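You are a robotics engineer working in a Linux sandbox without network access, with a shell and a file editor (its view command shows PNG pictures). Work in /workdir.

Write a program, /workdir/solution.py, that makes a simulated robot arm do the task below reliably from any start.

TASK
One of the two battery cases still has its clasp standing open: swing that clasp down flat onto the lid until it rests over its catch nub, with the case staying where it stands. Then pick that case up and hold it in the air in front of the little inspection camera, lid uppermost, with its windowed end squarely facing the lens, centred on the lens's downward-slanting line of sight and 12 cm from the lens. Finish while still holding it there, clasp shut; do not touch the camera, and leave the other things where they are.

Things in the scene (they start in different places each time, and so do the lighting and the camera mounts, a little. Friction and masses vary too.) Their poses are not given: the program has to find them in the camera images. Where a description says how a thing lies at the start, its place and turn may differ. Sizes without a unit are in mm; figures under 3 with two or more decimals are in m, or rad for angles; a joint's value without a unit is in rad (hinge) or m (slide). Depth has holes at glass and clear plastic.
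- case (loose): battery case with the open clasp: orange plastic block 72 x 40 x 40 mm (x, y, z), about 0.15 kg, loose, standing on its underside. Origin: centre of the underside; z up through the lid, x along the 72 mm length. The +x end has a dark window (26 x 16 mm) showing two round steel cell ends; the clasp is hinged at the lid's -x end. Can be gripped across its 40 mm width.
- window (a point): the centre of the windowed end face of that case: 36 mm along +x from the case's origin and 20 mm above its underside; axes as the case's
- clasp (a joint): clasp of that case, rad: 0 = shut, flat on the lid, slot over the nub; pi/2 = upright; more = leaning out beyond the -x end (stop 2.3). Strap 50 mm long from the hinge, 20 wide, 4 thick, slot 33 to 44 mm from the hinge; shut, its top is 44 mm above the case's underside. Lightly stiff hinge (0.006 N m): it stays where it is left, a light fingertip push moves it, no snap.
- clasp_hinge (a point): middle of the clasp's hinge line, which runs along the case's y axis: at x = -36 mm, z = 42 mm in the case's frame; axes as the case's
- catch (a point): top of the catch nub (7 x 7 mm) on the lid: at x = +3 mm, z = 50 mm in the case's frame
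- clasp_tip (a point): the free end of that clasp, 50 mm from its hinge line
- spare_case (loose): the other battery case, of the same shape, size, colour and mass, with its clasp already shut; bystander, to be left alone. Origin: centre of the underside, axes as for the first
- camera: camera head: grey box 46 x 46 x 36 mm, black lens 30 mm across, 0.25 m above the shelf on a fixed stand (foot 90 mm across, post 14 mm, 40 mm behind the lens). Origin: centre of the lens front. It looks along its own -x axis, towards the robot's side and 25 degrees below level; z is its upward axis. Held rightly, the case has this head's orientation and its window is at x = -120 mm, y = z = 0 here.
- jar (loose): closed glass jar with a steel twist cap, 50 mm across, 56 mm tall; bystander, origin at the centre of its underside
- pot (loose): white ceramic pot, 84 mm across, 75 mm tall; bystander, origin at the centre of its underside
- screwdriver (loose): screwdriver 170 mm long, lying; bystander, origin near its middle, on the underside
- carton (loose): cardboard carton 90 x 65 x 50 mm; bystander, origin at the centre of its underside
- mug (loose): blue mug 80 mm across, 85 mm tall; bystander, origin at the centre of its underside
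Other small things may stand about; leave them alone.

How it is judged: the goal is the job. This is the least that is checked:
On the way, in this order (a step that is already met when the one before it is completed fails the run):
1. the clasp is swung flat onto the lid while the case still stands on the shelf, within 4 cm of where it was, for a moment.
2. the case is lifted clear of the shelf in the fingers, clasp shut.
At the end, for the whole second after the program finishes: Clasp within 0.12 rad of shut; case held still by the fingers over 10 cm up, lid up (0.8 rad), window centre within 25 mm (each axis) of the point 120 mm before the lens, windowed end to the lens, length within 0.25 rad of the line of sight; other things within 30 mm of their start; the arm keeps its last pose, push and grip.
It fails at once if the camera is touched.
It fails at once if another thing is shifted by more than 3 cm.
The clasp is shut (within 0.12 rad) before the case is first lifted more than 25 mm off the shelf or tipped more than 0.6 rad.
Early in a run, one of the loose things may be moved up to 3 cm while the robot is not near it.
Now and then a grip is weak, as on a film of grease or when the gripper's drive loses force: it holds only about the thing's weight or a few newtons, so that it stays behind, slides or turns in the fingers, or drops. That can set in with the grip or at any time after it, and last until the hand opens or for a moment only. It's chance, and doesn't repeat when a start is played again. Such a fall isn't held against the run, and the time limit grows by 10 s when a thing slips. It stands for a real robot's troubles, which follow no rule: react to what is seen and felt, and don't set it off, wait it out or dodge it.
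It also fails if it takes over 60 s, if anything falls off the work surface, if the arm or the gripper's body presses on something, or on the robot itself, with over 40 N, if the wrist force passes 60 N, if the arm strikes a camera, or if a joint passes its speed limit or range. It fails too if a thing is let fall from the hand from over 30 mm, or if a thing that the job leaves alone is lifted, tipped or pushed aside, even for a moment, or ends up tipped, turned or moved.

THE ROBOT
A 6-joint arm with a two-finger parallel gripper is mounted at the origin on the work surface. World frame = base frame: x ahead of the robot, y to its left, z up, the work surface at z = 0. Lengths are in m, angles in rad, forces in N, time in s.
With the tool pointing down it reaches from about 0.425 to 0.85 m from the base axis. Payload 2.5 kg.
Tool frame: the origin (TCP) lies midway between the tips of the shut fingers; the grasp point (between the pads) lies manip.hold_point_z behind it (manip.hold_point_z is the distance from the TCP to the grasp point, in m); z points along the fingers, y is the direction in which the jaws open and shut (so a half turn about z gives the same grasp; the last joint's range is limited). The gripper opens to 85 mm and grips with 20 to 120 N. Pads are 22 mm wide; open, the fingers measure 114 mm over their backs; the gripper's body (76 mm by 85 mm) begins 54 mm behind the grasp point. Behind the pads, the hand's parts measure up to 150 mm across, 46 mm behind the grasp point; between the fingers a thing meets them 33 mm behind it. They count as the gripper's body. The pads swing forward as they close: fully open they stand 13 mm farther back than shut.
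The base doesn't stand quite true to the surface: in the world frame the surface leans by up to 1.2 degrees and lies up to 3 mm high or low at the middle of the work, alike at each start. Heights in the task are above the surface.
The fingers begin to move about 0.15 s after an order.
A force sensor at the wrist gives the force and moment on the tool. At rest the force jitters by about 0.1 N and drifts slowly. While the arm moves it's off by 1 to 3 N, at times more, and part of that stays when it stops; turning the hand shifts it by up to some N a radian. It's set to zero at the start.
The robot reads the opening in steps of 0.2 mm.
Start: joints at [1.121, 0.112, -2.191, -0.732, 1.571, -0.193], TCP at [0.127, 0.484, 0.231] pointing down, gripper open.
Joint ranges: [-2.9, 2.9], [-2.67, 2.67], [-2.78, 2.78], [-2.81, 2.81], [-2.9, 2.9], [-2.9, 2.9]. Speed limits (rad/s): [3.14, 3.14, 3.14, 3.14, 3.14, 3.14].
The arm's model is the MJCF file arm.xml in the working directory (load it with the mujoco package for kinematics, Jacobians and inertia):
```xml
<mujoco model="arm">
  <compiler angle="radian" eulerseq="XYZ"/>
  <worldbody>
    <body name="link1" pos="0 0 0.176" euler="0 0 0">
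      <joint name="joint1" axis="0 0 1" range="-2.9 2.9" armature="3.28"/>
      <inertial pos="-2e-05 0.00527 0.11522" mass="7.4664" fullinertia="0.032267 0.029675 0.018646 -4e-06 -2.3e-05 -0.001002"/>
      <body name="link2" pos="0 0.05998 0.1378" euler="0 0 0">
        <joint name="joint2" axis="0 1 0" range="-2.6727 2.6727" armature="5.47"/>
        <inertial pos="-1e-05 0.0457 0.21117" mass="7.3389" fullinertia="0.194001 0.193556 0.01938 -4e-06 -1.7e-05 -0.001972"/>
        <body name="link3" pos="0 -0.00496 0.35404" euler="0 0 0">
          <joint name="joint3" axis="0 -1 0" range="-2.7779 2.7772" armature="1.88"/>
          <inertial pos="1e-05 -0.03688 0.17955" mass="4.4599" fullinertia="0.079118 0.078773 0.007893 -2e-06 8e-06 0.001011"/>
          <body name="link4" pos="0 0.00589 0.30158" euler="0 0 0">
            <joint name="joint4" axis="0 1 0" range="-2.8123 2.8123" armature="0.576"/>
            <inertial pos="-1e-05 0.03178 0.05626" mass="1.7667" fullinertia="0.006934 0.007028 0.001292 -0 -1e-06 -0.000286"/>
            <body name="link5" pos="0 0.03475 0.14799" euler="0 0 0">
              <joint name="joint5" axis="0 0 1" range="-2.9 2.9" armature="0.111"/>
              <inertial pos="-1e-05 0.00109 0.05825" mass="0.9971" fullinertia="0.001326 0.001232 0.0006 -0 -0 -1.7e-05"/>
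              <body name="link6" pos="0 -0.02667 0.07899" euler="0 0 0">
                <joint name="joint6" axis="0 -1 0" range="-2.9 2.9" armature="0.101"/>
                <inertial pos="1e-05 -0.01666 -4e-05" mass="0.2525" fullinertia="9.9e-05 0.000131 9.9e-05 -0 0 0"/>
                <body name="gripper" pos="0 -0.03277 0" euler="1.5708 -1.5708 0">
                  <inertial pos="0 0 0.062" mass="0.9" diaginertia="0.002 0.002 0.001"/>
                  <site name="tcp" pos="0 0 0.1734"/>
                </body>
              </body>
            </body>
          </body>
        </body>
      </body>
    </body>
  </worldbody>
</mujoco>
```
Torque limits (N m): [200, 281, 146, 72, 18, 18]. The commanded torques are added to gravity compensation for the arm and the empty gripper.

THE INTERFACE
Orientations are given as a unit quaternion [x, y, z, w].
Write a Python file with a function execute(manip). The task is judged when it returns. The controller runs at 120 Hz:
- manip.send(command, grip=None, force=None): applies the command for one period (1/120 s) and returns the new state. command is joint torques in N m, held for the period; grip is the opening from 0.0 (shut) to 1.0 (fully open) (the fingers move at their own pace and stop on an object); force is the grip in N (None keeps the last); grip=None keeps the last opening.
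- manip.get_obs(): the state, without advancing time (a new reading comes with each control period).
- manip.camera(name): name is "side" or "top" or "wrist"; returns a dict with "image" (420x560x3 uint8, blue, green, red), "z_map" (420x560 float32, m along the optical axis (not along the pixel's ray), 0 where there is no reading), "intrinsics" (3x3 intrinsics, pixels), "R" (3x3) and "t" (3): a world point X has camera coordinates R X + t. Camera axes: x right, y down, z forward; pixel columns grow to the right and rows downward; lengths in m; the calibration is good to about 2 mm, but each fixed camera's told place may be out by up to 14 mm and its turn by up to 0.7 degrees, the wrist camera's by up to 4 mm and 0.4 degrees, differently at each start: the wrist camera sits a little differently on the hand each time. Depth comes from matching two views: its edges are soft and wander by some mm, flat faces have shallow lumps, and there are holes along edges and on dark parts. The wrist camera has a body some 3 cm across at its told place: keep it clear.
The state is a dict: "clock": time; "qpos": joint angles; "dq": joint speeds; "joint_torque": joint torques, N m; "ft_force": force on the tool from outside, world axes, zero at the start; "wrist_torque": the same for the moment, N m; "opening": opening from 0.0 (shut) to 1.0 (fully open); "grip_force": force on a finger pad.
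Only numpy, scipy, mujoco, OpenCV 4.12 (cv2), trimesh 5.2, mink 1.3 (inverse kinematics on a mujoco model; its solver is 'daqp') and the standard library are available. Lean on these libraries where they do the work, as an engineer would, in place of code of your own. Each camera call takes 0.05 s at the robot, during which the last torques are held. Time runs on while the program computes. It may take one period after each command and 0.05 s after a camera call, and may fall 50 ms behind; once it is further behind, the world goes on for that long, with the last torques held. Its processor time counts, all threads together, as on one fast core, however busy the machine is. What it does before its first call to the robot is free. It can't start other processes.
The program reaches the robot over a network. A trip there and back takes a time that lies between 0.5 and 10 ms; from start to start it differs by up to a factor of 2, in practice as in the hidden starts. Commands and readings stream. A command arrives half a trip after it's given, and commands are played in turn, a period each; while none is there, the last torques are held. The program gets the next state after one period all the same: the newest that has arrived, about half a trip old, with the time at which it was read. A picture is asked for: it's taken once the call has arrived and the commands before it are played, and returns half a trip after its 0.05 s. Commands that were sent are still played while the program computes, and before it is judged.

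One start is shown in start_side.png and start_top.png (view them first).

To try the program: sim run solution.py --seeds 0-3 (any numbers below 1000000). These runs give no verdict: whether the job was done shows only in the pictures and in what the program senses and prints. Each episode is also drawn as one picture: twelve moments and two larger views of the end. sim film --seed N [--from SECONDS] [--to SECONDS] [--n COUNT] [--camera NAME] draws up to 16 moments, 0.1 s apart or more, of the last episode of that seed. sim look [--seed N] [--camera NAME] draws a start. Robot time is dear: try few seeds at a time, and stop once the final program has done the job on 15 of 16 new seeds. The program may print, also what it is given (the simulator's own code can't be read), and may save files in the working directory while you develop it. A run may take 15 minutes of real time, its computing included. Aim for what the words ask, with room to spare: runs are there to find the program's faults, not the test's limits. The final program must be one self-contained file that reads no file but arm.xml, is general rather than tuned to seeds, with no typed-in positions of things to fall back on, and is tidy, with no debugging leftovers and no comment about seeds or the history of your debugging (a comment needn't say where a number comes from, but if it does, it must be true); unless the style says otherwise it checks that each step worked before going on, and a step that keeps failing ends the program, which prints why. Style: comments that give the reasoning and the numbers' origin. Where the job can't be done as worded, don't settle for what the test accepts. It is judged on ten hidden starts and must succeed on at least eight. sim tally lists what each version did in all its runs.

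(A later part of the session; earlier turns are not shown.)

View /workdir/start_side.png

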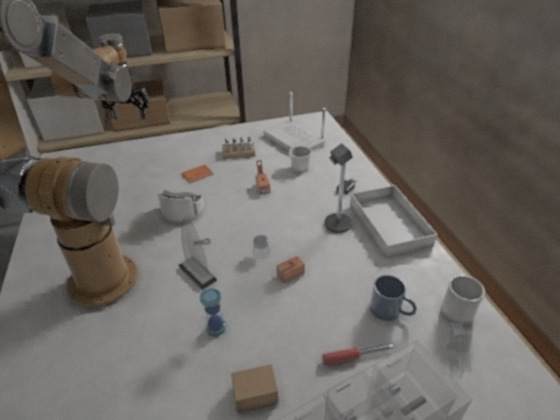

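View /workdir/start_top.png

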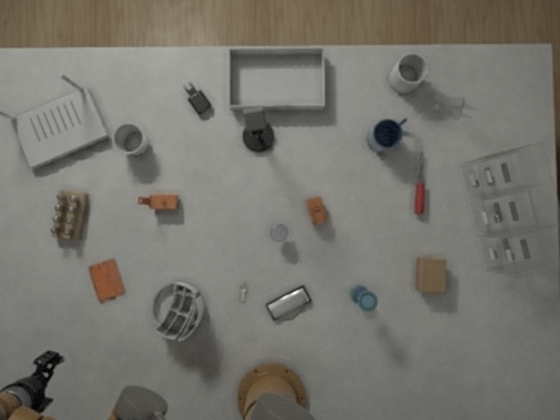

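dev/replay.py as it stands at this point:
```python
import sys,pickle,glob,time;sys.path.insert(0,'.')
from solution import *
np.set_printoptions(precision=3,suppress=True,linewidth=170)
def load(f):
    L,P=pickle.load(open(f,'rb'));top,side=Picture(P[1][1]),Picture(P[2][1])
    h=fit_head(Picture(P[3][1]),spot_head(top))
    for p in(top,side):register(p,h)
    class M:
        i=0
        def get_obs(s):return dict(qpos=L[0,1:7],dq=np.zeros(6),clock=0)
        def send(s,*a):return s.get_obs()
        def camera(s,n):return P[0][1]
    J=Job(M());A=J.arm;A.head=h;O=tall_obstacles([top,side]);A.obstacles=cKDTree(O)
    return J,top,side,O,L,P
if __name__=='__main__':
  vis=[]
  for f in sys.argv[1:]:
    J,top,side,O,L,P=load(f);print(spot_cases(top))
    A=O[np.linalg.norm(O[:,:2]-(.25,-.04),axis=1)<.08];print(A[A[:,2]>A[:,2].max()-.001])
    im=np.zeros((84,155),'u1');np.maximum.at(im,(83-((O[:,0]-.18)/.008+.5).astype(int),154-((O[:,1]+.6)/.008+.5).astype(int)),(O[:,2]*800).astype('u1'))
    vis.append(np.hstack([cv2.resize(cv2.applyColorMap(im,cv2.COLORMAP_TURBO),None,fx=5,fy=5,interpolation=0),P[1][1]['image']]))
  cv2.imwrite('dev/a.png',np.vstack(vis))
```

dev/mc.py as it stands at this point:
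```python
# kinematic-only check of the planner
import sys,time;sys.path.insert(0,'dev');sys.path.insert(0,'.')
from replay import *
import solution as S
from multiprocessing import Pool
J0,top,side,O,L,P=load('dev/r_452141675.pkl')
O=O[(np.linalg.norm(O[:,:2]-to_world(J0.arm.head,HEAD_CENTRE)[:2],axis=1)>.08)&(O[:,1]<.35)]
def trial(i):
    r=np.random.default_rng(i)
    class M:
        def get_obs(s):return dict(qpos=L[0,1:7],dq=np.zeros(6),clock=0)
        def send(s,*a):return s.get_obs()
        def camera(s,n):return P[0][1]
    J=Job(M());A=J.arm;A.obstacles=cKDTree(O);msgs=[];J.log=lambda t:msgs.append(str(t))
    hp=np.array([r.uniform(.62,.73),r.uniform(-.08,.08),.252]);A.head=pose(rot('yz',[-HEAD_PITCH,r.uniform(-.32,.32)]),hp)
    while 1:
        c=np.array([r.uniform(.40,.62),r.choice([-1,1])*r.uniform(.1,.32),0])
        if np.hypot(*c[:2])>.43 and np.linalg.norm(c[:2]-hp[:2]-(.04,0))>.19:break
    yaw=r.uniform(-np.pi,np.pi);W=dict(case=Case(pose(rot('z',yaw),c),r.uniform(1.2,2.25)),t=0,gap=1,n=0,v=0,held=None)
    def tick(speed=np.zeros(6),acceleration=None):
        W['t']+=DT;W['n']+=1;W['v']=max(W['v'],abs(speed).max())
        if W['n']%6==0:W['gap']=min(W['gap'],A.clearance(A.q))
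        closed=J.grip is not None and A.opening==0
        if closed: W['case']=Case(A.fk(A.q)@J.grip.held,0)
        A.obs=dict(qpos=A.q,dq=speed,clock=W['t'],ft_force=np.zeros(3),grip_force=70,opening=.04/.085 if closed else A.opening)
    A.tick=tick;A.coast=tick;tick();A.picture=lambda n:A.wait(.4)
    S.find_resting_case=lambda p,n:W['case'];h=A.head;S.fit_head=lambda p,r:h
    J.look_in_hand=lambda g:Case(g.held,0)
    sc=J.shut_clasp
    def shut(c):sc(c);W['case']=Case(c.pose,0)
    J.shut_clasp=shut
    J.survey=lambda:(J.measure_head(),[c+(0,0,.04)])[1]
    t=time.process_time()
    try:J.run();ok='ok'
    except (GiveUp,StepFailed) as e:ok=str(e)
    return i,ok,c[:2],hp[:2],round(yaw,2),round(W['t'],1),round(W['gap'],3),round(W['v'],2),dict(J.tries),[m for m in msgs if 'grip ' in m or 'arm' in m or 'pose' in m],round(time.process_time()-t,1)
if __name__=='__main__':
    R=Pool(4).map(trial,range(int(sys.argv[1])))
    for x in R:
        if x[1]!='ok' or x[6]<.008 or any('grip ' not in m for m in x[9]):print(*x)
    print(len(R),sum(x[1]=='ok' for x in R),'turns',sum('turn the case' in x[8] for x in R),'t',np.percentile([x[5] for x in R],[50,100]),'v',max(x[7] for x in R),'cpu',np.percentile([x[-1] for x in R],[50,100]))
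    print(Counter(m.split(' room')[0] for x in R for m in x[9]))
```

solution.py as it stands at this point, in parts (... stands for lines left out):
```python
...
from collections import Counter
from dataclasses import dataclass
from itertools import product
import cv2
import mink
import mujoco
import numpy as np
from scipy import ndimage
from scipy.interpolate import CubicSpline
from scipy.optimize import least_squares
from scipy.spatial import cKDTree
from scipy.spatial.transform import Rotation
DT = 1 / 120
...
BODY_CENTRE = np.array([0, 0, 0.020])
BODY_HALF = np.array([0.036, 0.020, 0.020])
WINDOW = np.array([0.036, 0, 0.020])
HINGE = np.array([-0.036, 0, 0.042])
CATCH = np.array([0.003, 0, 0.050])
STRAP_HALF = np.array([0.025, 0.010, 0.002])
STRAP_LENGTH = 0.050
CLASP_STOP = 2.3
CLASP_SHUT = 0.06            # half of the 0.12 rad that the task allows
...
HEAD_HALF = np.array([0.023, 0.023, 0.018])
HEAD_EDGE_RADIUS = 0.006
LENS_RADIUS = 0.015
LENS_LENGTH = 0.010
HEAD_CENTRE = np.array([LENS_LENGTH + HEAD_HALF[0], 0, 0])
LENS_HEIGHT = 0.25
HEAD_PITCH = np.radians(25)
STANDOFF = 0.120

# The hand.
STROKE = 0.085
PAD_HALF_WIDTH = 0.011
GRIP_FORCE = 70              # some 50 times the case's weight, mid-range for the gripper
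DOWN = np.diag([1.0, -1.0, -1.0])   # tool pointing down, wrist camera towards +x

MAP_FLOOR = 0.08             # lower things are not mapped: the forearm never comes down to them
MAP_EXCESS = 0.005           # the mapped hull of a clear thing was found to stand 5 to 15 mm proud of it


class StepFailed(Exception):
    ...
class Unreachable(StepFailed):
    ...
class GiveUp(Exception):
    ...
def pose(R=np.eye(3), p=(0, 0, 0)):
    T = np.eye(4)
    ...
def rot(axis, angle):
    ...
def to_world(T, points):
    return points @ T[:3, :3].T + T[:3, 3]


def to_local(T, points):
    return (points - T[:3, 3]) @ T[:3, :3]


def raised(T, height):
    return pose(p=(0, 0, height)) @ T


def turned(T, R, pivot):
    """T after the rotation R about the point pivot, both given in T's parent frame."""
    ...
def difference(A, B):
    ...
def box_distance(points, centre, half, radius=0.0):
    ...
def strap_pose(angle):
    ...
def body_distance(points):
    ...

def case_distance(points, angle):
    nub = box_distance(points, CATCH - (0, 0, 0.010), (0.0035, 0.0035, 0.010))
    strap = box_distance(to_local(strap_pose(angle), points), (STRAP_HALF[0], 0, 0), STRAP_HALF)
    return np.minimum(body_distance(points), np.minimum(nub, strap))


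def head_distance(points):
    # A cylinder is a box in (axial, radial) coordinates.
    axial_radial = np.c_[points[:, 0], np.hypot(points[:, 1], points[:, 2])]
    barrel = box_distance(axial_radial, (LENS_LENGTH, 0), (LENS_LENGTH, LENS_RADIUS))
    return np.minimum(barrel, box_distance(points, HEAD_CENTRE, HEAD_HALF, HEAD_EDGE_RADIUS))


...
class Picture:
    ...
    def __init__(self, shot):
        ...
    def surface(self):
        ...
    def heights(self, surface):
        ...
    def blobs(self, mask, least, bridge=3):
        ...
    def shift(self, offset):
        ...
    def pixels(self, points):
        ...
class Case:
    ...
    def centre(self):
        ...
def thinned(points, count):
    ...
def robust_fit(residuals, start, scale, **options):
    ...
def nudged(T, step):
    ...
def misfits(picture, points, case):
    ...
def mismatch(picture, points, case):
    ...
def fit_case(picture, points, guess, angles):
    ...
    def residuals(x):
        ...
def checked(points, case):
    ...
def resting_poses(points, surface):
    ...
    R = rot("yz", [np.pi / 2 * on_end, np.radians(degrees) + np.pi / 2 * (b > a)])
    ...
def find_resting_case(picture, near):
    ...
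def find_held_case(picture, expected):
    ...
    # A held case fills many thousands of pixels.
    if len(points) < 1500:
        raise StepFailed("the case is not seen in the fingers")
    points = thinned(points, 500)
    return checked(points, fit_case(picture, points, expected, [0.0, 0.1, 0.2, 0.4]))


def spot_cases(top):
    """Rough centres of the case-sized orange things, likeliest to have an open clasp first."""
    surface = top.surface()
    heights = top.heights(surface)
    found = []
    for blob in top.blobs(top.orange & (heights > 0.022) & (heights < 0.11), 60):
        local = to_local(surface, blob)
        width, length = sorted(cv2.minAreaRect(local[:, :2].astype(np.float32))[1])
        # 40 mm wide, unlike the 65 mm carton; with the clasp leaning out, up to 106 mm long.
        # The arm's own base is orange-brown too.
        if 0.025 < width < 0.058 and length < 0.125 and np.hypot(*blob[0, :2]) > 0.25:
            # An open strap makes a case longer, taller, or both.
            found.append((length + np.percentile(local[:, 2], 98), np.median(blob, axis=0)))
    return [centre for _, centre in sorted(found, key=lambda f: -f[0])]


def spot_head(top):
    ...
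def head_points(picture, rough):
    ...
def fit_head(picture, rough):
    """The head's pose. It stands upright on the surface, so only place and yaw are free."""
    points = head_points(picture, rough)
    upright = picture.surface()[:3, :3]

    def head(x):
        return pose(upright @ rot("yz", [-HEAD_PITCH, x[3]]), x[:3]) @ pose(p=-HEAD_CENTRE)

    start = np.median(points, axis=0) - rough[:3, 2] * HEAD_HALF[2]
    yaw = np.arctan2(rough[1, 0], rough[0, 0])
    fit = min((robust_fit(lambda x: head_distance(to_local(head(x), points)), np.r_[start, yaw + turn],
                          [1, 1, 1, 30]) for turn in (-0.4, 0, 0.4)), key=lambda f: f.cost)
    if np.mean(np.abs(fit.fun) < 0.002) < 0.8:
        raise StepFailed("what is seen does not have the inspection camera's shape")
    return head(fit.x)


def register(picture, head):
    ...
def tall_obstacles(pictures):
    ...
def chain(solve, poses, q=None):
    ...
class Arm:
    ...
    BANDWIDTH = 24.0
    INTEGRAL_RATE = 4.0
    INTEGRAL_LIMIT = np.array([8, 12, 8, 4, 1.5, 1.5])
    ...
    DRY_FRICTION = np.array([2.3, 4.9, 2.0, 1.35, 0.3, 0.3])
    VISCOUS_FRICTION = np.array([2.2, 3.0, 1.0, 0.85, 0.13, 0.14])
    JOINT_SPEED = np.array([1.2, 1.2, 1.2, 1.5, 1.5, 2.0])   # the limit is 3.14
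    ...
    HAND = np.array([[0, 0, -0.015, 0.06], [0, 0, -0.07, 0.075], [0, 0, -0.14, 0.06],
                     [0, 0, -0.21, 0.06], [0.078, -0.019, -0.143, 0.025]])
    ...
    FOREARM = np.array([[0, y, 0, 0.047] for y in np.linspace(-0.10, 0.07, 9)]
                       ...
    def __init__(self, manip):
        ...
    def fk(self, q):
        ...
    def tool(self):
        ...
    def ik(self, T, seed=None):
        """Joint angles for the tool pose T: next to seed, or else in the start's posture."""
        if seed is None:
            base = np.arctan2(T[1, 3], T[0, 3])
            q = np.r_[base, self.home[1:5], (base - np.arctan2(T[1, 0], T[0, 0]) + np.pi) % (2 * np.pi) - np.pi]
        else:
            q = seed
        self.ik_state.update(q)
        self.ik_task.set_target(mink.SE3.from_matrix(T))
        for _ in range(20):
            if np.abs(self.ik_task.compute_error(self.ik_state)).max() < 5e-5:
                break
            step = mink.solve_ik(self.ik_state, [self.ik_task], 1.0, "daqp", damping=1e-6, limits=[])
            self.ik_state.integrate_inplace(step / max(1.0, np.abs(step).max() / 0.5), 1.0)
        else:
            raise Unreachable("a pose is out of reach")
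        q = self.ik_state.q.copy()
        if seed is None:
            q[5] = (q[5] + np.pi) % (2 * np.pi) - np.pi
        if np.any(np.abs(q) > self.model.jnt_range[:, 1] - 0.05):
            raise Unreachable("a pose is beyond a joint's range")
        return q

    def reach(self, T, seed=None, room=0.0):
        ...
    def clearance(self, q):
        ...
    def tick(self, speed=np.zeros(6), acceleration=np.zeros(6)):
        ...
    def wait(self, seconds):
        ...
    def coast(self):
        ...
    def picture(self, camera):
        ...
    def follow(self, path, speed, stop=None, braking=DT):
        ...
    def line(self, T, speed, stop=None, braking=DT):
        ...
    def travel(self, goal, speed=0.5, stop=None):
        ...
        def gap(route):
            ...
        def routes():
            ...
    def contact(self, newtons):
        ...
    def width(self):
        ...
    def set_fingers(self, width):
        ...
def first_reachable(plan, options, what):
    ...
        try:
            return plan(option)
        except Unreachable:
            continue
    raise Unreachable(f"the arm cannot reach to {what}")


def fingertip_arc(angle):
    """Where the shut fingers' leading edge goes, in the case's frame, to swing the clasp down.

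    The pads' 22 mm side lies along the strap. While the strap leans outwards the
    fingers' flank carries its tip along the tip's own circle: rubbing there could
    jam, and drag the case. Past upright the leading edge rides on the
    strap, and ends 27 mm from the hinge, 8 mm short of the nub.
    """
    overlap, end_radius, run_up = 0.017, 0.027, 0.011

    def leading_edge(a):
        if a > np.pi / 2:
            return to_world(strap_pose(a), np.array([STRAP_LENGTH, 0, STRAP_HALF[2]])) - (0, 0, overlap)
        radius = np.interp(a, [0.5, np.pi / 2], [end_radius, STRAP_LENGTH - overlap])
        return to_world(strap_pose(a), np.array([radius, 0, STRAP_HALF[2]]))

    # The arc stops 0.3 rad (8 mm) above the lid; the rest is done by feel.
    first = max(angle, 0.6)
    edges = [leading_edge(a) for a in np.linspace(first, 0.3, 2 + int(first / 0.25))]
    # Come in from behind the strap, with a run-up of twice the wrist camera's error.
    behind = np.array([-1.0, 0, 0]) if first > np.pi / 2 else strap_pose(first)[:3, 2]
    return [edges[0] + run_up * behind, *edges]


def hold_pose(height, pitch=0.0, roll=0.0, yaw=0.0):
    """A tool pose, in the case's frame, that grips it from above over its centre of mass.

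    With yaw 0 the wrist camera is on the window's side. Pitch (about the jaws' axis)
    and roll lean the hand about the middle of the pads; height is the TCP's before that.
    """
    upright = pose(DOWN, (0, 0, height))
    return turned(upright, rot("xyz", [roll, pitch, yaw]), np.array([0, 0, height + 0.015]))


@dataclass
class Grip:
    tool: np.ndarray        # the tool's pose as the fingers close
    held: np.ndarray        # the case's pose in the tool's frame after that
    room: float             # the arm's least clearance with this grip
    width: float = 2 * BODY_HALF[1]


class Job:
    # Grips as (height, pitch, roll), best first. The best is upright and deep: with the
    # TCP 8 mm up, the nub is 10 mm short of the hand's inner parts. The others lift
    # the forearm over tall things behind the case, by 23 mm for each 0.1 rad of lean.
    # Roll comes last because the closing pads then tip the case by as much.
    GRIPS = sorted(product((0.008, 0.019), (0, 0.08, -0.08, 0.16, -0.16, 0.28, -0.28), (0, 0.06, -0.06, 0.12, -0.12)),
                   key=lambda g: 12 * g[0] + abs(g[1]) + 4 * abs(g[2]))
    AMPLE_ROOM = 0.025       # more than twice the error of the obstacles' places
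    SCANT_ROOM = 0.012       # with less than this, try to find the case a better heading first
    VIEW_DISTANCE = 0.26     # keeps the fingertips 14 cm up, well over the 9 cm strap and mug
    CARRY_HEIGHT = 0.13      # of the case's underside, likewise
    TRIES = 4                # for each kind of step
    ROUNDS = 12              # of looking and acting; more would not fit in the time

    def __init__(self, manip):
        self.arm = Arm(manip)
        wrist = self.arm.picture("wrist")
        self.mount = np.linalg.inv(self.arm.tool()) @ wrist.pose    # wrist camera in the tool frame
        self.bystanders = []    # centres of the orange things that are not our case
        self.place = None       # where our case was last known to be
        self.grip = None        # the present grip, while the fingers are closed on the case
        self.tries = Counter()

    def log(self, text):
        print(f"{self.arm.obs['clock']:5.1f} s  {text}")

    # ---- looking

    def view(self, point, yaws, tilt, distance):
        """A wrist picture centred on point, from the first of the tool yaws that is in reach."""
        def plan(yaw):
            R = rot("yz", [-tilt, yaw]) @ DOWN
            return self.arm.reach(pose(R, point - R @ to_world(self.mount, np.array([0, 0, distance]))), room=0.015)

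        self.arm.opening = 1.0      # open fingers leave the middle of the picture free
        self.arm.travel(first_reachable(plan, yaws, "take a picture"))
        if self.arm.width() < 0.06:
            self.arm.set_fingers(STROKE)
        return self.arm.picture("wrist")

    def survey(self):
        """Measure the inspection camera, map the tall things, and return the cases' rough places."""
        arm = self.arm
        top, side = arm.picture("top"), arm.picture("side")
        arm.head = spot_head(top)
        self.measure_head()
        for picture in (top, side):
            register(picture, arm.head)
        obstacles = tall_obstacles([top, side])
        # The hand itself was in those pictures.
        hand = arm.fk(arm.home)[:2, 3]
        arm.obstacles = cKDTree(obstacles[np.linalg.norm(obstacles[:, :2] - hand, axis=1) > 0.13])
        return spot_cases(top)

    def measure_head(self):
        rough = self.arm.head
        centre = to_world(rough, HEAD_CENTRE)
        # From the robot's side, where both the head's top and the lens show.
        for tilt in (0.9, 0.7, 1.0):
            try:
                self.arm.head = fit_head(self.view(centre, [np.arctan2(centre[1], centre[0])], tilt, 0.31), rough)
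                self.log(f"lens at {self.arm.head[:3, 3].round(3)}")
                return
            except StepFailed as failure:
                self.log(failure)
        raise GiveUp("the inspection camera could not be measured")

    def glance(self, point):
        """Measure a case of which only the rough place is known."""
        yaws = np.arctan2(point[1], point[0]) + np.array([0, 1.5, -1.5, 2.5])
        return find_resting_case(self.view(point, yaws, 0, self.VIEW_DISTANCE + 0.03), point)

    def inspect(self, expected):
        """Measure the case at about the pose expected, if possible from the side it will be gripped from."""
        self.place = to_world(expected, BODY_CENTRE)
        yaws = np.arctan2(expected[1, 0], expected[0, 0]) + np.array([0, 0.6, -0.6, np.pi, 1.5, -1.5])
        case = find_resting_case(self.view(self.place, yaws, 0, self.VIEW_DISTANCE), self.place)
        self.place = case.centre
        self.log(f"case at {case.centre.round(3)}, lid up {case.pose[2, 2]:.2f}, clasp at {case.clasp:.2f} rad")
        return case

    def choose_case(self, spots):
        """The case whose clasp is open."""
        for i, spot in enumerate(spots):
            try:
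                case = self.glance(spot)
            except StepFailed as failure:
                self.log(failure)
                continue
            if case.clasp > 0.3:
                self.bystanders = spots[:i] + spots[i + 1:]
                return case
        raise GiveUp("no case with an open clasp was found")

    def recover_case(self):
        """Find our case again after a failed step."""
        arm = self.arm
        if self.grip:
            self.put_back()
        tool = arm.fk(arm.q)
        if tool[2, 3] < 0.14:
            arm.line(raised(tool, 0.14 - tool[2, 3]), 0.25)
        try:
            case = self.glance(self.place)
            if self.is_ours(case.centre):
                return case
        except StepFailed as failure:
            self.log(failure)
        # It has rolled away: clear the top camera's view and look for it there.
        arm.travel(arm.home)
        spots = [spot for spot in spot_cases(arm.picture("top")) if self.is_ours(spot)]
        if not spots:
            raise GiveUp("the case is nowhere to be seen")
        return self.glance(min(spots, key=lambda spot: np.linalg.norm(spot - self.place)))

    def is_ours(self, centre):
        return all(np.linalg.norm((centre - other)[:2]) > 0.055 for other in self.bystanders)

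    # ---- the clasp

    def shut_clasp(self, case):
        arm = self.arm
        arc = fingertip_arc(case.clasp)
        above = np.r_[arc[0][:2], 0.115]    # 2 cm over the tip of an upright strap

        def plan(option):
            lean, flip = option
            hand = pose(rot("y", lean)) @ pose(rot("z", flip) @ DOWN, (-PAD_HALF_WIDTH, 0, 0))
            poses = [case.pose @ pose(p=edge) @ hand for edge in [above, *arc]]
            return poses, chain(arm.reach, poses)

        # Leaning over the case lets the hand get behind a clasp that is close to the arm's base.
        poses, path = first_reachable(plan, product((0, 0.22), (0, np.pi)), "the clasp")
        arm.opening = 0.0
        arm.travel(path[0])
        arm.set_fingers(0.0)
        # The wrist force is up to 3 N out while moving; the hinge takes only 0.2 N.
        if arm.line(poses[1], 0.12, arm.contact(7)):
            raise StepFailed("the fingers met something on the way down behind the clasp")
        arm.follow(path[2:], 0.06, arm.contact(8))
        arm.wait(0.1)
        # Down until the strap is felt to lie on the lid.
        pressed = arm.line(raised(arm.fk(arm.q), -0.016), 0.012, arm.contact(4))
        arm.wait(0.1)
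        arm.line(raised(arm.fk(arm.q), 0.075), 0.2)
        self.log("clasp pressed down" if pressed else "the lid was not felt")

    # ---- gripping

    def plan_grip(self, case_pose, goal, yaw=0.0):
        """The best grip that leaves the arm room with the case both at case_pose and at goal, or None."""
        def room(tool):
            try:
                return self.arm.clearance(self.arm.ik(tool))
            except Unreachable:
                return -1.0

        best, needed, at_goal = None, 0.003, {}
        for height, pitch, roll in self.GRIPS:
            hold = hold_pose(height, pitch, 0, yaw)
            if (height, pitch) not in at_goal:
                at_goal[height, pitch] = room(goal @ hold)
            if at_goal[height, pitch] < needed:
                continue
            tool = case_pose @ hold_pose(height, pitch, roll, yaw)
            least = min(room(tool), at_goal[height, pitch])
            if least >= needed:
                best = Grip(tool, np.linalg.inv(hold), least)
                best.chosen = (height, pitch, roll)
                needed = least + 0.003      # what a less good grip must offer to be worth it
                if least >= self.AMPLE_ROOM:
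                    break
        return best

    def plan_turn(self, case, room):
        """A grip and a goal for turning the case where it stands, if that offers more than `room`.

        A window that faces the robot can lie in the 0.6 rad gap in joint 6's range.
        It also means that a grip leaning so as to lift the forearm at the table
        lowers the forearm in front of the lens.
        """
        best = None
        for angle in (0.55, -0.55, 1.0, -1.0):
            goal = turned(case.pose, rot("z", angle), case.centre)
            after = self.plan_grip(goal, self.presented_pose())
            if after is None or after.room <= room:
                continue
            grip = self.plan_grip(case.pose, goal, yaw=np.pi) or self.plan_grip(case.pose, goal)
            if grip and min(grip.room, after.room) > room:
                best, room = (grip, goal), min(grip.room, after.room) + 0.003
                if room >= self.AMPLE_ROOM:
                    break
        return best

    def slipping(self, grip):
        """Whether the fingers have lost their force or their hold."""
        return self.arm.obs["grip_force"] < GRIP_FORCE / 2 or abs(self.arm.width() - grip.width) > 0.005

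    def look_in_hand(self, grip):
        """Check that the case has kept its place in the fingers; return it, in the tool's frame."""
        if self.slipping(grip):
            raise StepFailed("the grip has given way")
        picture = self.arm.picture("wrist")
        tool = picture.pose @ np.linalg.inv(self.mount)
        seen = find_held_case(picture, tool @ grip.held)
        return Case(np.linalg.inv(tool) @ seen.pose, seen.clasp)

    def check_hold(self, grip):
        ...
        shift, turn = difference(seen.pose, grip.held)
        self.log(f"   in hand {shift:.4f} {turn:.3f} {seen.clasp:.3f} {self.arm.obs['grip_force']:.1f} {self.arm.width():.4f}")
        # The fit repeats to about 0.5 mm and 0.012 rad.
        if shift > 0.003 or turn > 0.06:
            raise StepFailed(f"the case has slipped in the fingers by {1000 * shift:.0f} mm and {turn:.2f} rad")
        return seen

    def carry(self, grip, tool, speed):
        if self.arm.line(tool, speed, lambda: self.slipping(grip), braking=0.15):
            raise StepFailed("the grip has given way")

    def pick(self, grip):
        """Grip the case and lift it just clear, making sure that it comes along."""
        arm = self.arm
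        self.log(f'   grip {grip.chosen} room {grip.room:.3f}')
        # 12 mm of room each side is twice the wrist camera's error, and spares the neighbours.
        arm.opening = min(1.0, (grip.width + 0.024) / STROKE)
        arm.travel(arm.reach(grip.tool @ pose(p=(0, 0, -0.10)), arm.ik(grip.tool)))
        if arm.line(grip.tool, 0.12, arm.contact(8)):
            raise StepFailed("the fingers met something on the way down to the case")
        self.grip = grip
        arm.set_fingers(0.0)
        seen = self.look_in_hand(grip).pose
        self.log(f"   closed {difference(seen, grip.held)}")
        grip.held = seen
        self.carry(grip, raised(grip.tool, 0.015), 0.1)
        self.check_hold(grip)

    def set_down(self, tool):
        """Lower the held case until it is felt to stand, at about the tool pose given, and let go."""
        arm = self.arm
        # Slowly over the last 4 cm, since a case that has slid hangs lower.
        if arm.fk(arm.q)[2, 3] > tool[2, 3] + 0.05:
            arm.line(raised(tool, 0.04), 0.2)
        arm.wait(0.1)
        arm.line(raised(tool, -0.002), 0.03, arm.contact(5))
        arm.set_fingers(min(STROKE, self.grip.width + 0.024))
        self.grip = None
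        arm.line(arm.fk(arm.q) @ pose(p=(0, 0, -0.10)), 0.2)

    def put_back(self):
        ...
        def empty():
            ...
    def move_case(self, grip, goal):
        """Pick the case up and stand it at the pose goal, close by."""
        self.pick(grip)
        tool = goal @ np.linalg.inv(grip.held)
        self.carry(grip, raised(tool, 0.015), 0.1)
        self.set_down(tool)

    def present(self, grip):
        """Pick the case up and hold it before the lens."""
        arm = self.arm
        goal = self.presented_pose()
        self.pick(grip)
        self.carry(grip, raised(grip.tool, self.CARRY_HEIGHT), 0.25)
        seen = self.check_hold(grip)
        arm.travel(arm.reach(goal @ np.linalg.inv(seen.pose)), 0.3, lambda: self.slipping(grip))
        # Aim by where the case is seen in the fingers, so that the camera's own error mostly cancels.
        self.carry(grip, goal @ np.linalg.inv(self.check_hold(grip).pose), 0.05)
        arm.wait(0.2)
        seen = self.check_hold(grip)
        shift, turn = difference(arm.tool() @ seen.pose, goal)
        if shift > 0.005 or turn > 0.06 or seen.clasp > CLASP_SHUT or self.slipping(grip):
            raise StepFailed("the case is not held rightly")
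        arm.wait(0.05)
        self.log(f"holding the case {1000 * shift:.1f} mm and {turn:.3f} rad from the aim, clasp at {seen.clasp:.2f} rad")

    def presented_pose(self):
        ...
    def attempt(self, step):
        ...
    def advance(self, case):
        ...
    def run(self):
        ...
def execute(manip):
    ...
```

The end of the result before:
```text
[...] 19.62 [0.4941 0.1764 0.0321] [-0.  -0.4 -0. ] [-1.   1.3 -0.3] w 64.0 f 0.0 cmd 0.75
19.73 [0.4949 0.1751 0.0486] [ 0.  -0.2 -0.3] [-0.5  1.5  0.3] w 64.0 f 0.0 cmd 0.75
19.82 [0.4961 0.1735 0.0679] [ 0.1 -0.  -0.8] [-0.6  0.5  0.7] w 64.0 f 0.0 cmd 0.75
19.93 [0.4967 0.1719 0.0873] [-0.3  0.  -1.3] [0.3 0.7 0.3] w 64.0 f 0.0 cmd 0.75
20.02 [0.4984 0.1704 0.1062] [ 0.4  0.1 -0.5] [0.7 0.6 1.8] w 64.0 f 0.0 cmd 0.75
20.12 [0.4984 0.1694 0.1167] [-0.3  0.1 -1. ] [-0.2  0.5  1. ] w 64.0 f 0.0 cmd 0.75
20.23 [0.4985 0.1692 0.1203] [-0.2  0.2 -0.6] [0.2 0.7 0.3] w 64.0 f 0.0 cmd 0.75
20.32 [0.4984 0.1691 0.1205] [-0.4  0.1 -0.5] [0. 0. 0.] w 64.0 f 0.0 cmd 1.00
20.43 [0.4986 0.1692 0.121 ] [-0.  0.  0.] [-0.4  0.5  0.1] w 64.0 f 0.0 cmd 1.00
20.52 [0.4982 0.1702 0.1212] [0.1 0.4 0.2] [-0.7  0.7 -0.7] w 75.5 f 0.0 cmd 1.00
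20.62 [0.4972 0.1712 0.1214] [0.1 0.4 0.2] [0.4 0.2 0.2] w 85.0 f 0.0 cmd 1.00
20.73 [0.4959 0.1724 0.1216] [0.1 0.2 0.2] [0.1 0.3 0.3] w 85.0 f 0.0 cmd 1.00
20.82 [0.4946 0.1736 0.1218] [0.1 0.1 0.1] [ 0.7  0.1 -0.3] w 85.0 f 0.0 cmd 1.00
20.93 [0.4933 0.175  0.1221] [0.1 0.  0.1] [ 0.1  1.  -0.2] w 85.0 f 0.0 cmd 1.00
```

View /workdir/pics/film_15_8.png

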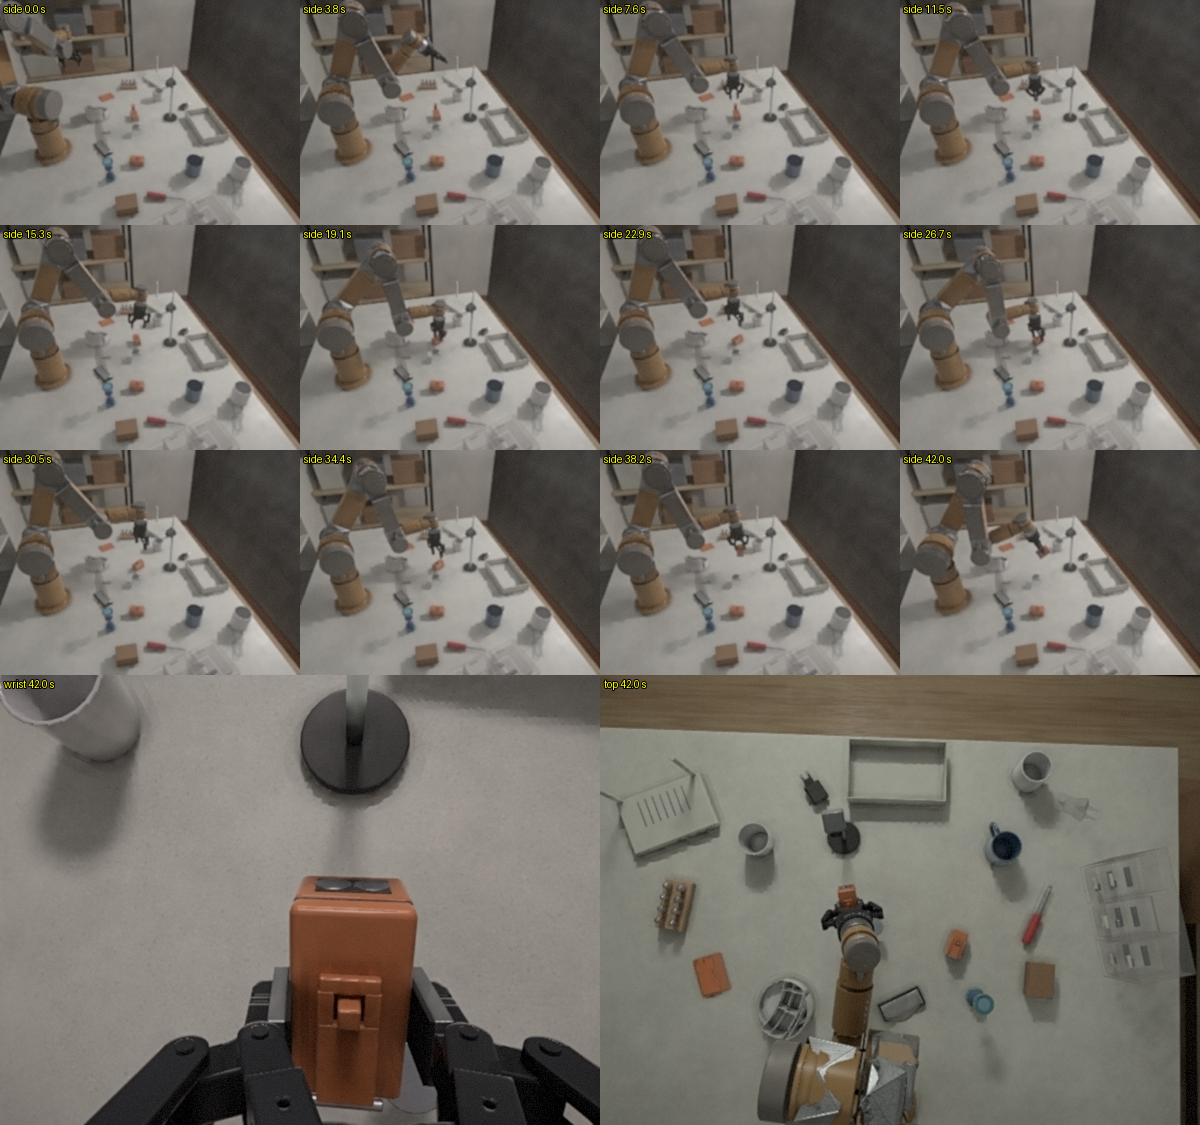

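```bash
cd /workdir; python - <<'E'
s=open('solution.py').read()
def rep(a,b):
    global s
    assert s.count(a)==1,(s.count(a),a)
    s=s.replace(a,b)
rep('''def spot_cases(top):''','''def find_neighbours(picture, case):
    """Points on the other things close round the case."""
    # Where depth jumps, pixels hang in mid-air between the near and the far surface.
    steady = cv2.morphologyEx(picture.depth, cv2.MORPH_GRADIENT, np.ones((3, 3), np.uint8)) < 0.008
    heights = picture.heights(picture.surface())
    # Above 11 cm there are only the fingers.
    standing = steady & picture.valid & (heights > 0.008) & (heights < 0.11)
    points = np.vstack([np.empty((0, 3)), *picture.blobs(standing, 30)])
    points = points[np.linalg.norm(points - case.centre, axis=1) < 0.16]
    return thinned(points[case_distance(to_local(case.pose, points), case.clasp) > 0.012], 1500)


def spot_cases(top):''')
rep('''def head_distance(points):''','''def hand_distance(points, opening):
    """Distance to the hand, in the tool's frame: fingers, linkage and body, as three boxes.

    From the task's figures for the open hand: the fingers' backs are 14.5 mm outside
    the jaws' gap, the linkage 32.5 mm, and the body begins 73 mm behind the TCP.
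    The pads are taken as 40 mm long and the linkage as 40 mm thick.
    """
    boxes = [(PAD_HALF_WIDTH, opening / 2 + 0.0145, 0.0), (0.020, opening / 2 + 0.0325, 0.040), (0.038, 0.075, 0.073)]
    return np.min([box_distance(points, (0, 0, -begin - 0.1), (x, y, 0.1)) for x, y, begin in boxes], axis=0)


def head_distance(points):''')
rep('''        case = find_resting_case(self.view(self.place, yaws, 0, self.VIEW_DISTANCE), self.place)
        self.place = case.centre
''','''        picture = self.view(self.place, yaws, 0, self.VIEW_DISTANCE)
        case = find_resting_case(picture, self.place)
        self.place, self.neighbours = case.centre, find_neighbours(picture, case)
''')
rep('''        self.grip = None        # the present''','''        self.neighbours = None  # points on the things round it
        self.grip = None        # the present''')
rep('''        yaws = np.arctan2(point[1], point[0]) + np.array([0, 1.5, -1.5, 2.5])
''','''        # Any heading will do, so first the one that the hand already has.
        yaws = [heading(self.arm.tool()), *(np.arctan2(point[1], point[0]) + np.array([0, 1.5, -1.5, 2.5]))]
''')
rep("np.arctan2(expected[1, 0], expected[0, 0])","heading(expected)")
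rep("np.arctan2(rough[1, 0], rough[0, 0])","heading(rough)")
rep("np.arctan2(T[1, 0], T[0, 0])","heading(T)")
rep('''def raised(''','''def heading(T):
    return np.arctan2(T[1, 0], T[0, 0])


def raised(''')
rep('''    # ---- the clasp
''','''    def hand_gap(self, tool, opening):
        """The least gap between the hand and the case's neighbours."""
        return np.min(hand_distance(to_local(tool, self.neighbours), opening), initial=1.0)

    # ---- the clasp
''')
rep("def fingertip_arc(angle):","def fingertip_arc(angle, overlap, run_up):")
rep('''8 mm short of the nub.
    """
    overlap, end_radius, run_up = 0.017, 0.027, 0.011
''','''8 mm short of the nub.
    The fingers start run_up behind the strap and reach overlap below its tip.
    """
    end_radius = 0.027
''')
rep("    # Come in from behind the strap, with a run-up of twice the wrist camera's error.\n","")
a=s.index("    def shut_clasp");b=s.index("        arm.opening = 0.0\n")
s=s[:a]+'''    def plan_push(self, case):
        """Tool poses and joint angles for shutting the clasp, from above it to nearly flat."""
        def plan(option):
            gap, (overlap, run_up), lean, flip = option
            arc = fingertip_arc(case.clasp, overlap, run_up)
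            above = np.r_[arc[0][:2], 0.115]    # 2 cm over the tip of an upright strap
            hand = pose(rot("y", lean)) @ pose(rot("z", flip) @ DOWN, (-PAD_HALF_WIDTH, 0, 0))
            poses = [case.pose @ pose(p=edge) @ hand for edge in [above, *arc]]
            if min(self.hand_gap(T, 0.0) for T in poses) < gap:
                raise Unreachable("a neighbour is in the way")
            return poses, chain(self.arm.reach, poses)

        # Overlap and run-up are best well over the wrist camera's 6 mm of error; the tight
        # pair is for a tall neighbour behind the clasp. Leaning over the case helps with
        # that too, and gets the hand behind a clasp that is close to the arm's base.
        options = product((0.008, 0.0), ((0.017, 0.011), (0.009, 0.007)), (0, 0.22), (0, np.pi))
        return first_reachable(plan, options, "the clasp")

    def shut_clasp(self, case):
        arm = self.arm
        poses, path = self.plan_push(case)
'''+s[b:]
a=s.index("    def plan_grip");b=s.index("    def plan_turn")
s=s[:a]+'''    def room(self, tool):
        """How much room arm and hand have at a gripping pose; negative if it is out of reach."""
        try:
            # Neighbours are measured from close by, so half the gap does for the hand.
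            return min(self.arm.clearance(self.arm.ik(tool)), 2 * self.hand_gap(tool, JAWS_APART))
        except Unreachable:
            return -1.0

    def plan_grip(self, case_pose, goal, yaw=0.0):
        """The best grip that leaves room with the case both at case_pose and at goal, or None."""
        best, needed = None, 0.003
        for height, pitch, roll in self.GRIPS:
            hold = hold_pose(height, pitch, roll, yaw)
            room = self.room(case_pose @ hold)
            if room >= needed:
                room = min(room, self.room(goal @ hold))
            if room >= needed:
                best = Grip(case_pose @ hold, np.linalg.inv(hold), room)
                best.chosen = (height, pitch, roll)
                needed = room + 0.003       # what a less good grip must offer to be worth it
                if room >= self.AMPLE_ROOM:
                    break
        return best

'''+s[b:]
rep("    width: float = 2 * BODY_HALF[1]\n","")
rep("    room: float             # the arm's least clearance with this grip","    room: float             # the least clearance with this grip")
rep('''        # 12 mm of room each side is twice the wrist camera's error, and spares the neighbours.
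        arm.opening = min(1.0, (grip.width + 0.024) / STROKE)''','''        arm.opening = JAWS_APART / STROKE''')
rep("min(STROKE, self.grip.width + 0.024)","JAWS_APART")
rep("PAD_HALF_WIDTH = 0.011\n","PAD_HALF_WIDTH = 0.011\nJAWS_APART = 0.062           # 11 mm each side of the case: twice the wrist camera's error, yet slim\n")
rep("def slipping(self, grip):","def slipping(self):")
rep("abs(self.arm.width() - grip.width)","abs(self.arm.width() - 2 * BODY_HALF[1])")
s=s.replace("lambda: self.slipping(grip)","self.slipping").replace("self.slipping(grip)","self.slipping()").replace("def carry(self, grip, ","def carry(self, ").replace("self.carry(grip, ","self.carry(")
rep("    # Roll comes last because the closing pads then tip the case by as much.","    # Roll comes last because the pads then bite with their edges, not their faces.")
open('solution.py','w').write(s)
m=open('dev/mc.py').read()
m=m.replace("    J.look_in_hand","    S.find_neighbours=lambda p,c:np.empty((0,3))\n    J.look_in_hand");open('dev/mc.py','w').write(m)
E
cat > dev/nb.py <<'E'
import sys;sys.path.insert(0,'dev')
from replay import *
vis=[]
for f in sorted(glob.glob('dev/r_[4-9]*')):
    J,top,side,O,L,P=load(f)
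    for n,c,l in P[4:]:
        p=Picture(c);T=J.arm.fk(l[1:7])
        if l[19]<.9 or T[2,3]>.15:continue
        near=to_world(p.pose,np.array([0,0,.26]));C=find_resting_case(p,near);J.neighbours=N=find_neighbours(p,C)
        out=''
        if C.clasp>.3: poses,_=J.plan_push(C);out='push %.3f'%min(J.hand_gap(T,0) for T in poses)
        else: g=J.plan_grip(C.pose,J.presented_pose());out=g and (g.chosen,round(g.room,3))
        print(f,len(N),'%.2f'%C.clasp,'grip gap %.3f'%J.hand_gap(C.pose@hold_pose(.008),JAWS_APART),out)
        if C.clasp>.3 and len(N):
            im=c['image'].copy();v,u,_=p.pixels(N);im[v,u]=(0,255,0);vis.append(im)
vis+=[0*vis[0]]*6
cv2.imwrite('dev/a.png',np.vstack([np.hstack(vis[:3]),np.hstack(vis[3:6])]))
E
OMP_NUM_THREADS=1 python dev/nb.py;  OMP_NUM_THREADS=1 python dev/mc.py 300 | grep -v " ok " | cut -c1-300
```

View /workdir/dev/a.png

```text
dev/r_474150329.pkl 1265 1.34 grip gap 0.034 push 0.057
dev/r_474150329.pkl 1230 -0.00 grip gap 0.033 ((0.008, 0.28, 0), np.float64(0.042))
dev/r_475480754.pkl 1500 2.02 grip gap 0.054 push 0.084
dev/r_475480754.pkl 1500 0.00 grip gap 0.053 ((0.019, -0.08, -0.12), np.float64(0.015))
dev/r_476668339.pkl 1500 2.18 grip gap 0.031 push 0.073
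dev/r_476668339.pkl 1500 0.00 grip gap 0.031 ((0.008, 0, 0), np.float64(0.027))
dev/r_720989384.pkl 1500 1.70 grip gap 0.056 push 0.090
dev/r_720989384.pkl 1500 -0.00 grip gap 0.056 ((0.019, 0.28, 0.06), np.float64(0.029))
dev/r_734729421.pkl 1500 2.05 grip gap 0.018 push 0.049
dev/r_734729421.pkl 1500 0.00 grip gap 0.017 ((0.008, 0.16, 0), np.float64(0.032))
dev/r_737254263.pkl 1500 2.18 grip gap 0.007 push 0.049
dev/r_737254263.pkl 1500 0.00 grip gap 0.007 ((0.019, 0, 0), np.float64(0.03))
dev/r_800752670.pkl 0 1.48 grip gap 1.000 push 1.000
dev/r_800752670.pkl 0 -0.00 grip gap 1.000 ((0.008, -0.08, 0), np.float64(0.031))
dev/r_800752670.pkl 1500 -0.00 grip gap 0.061 ((0.008, -0.08, 0), np.float64(0.031))
dev/r_800752670.pkl 1500 0.00 grip gap 0.060 ((0.008, -0.08, 0), np.float64(0.031))
300 300 turns 28 t [18.8 34.4] v 2.0 cpu [0.5 2. ]
Counter({'   grip (0.008, 0, 0)': 168, '   grip (0.008, 0.08, 0)': 31, '   grip (0.008, 0.28, 0)': 24, '   grip (0.008, 0.16, 0)': 16, '   grip (0.019, 0, 0)': 10, '   grip (0.019, -0.08, 0.12)': 8, '   grip (0.019, 0.28, 0)': 7, '   grip (0.019, 0, -0.12)': 7, '   grip (0.008, -0.08, 0)': 6, '   gr
```

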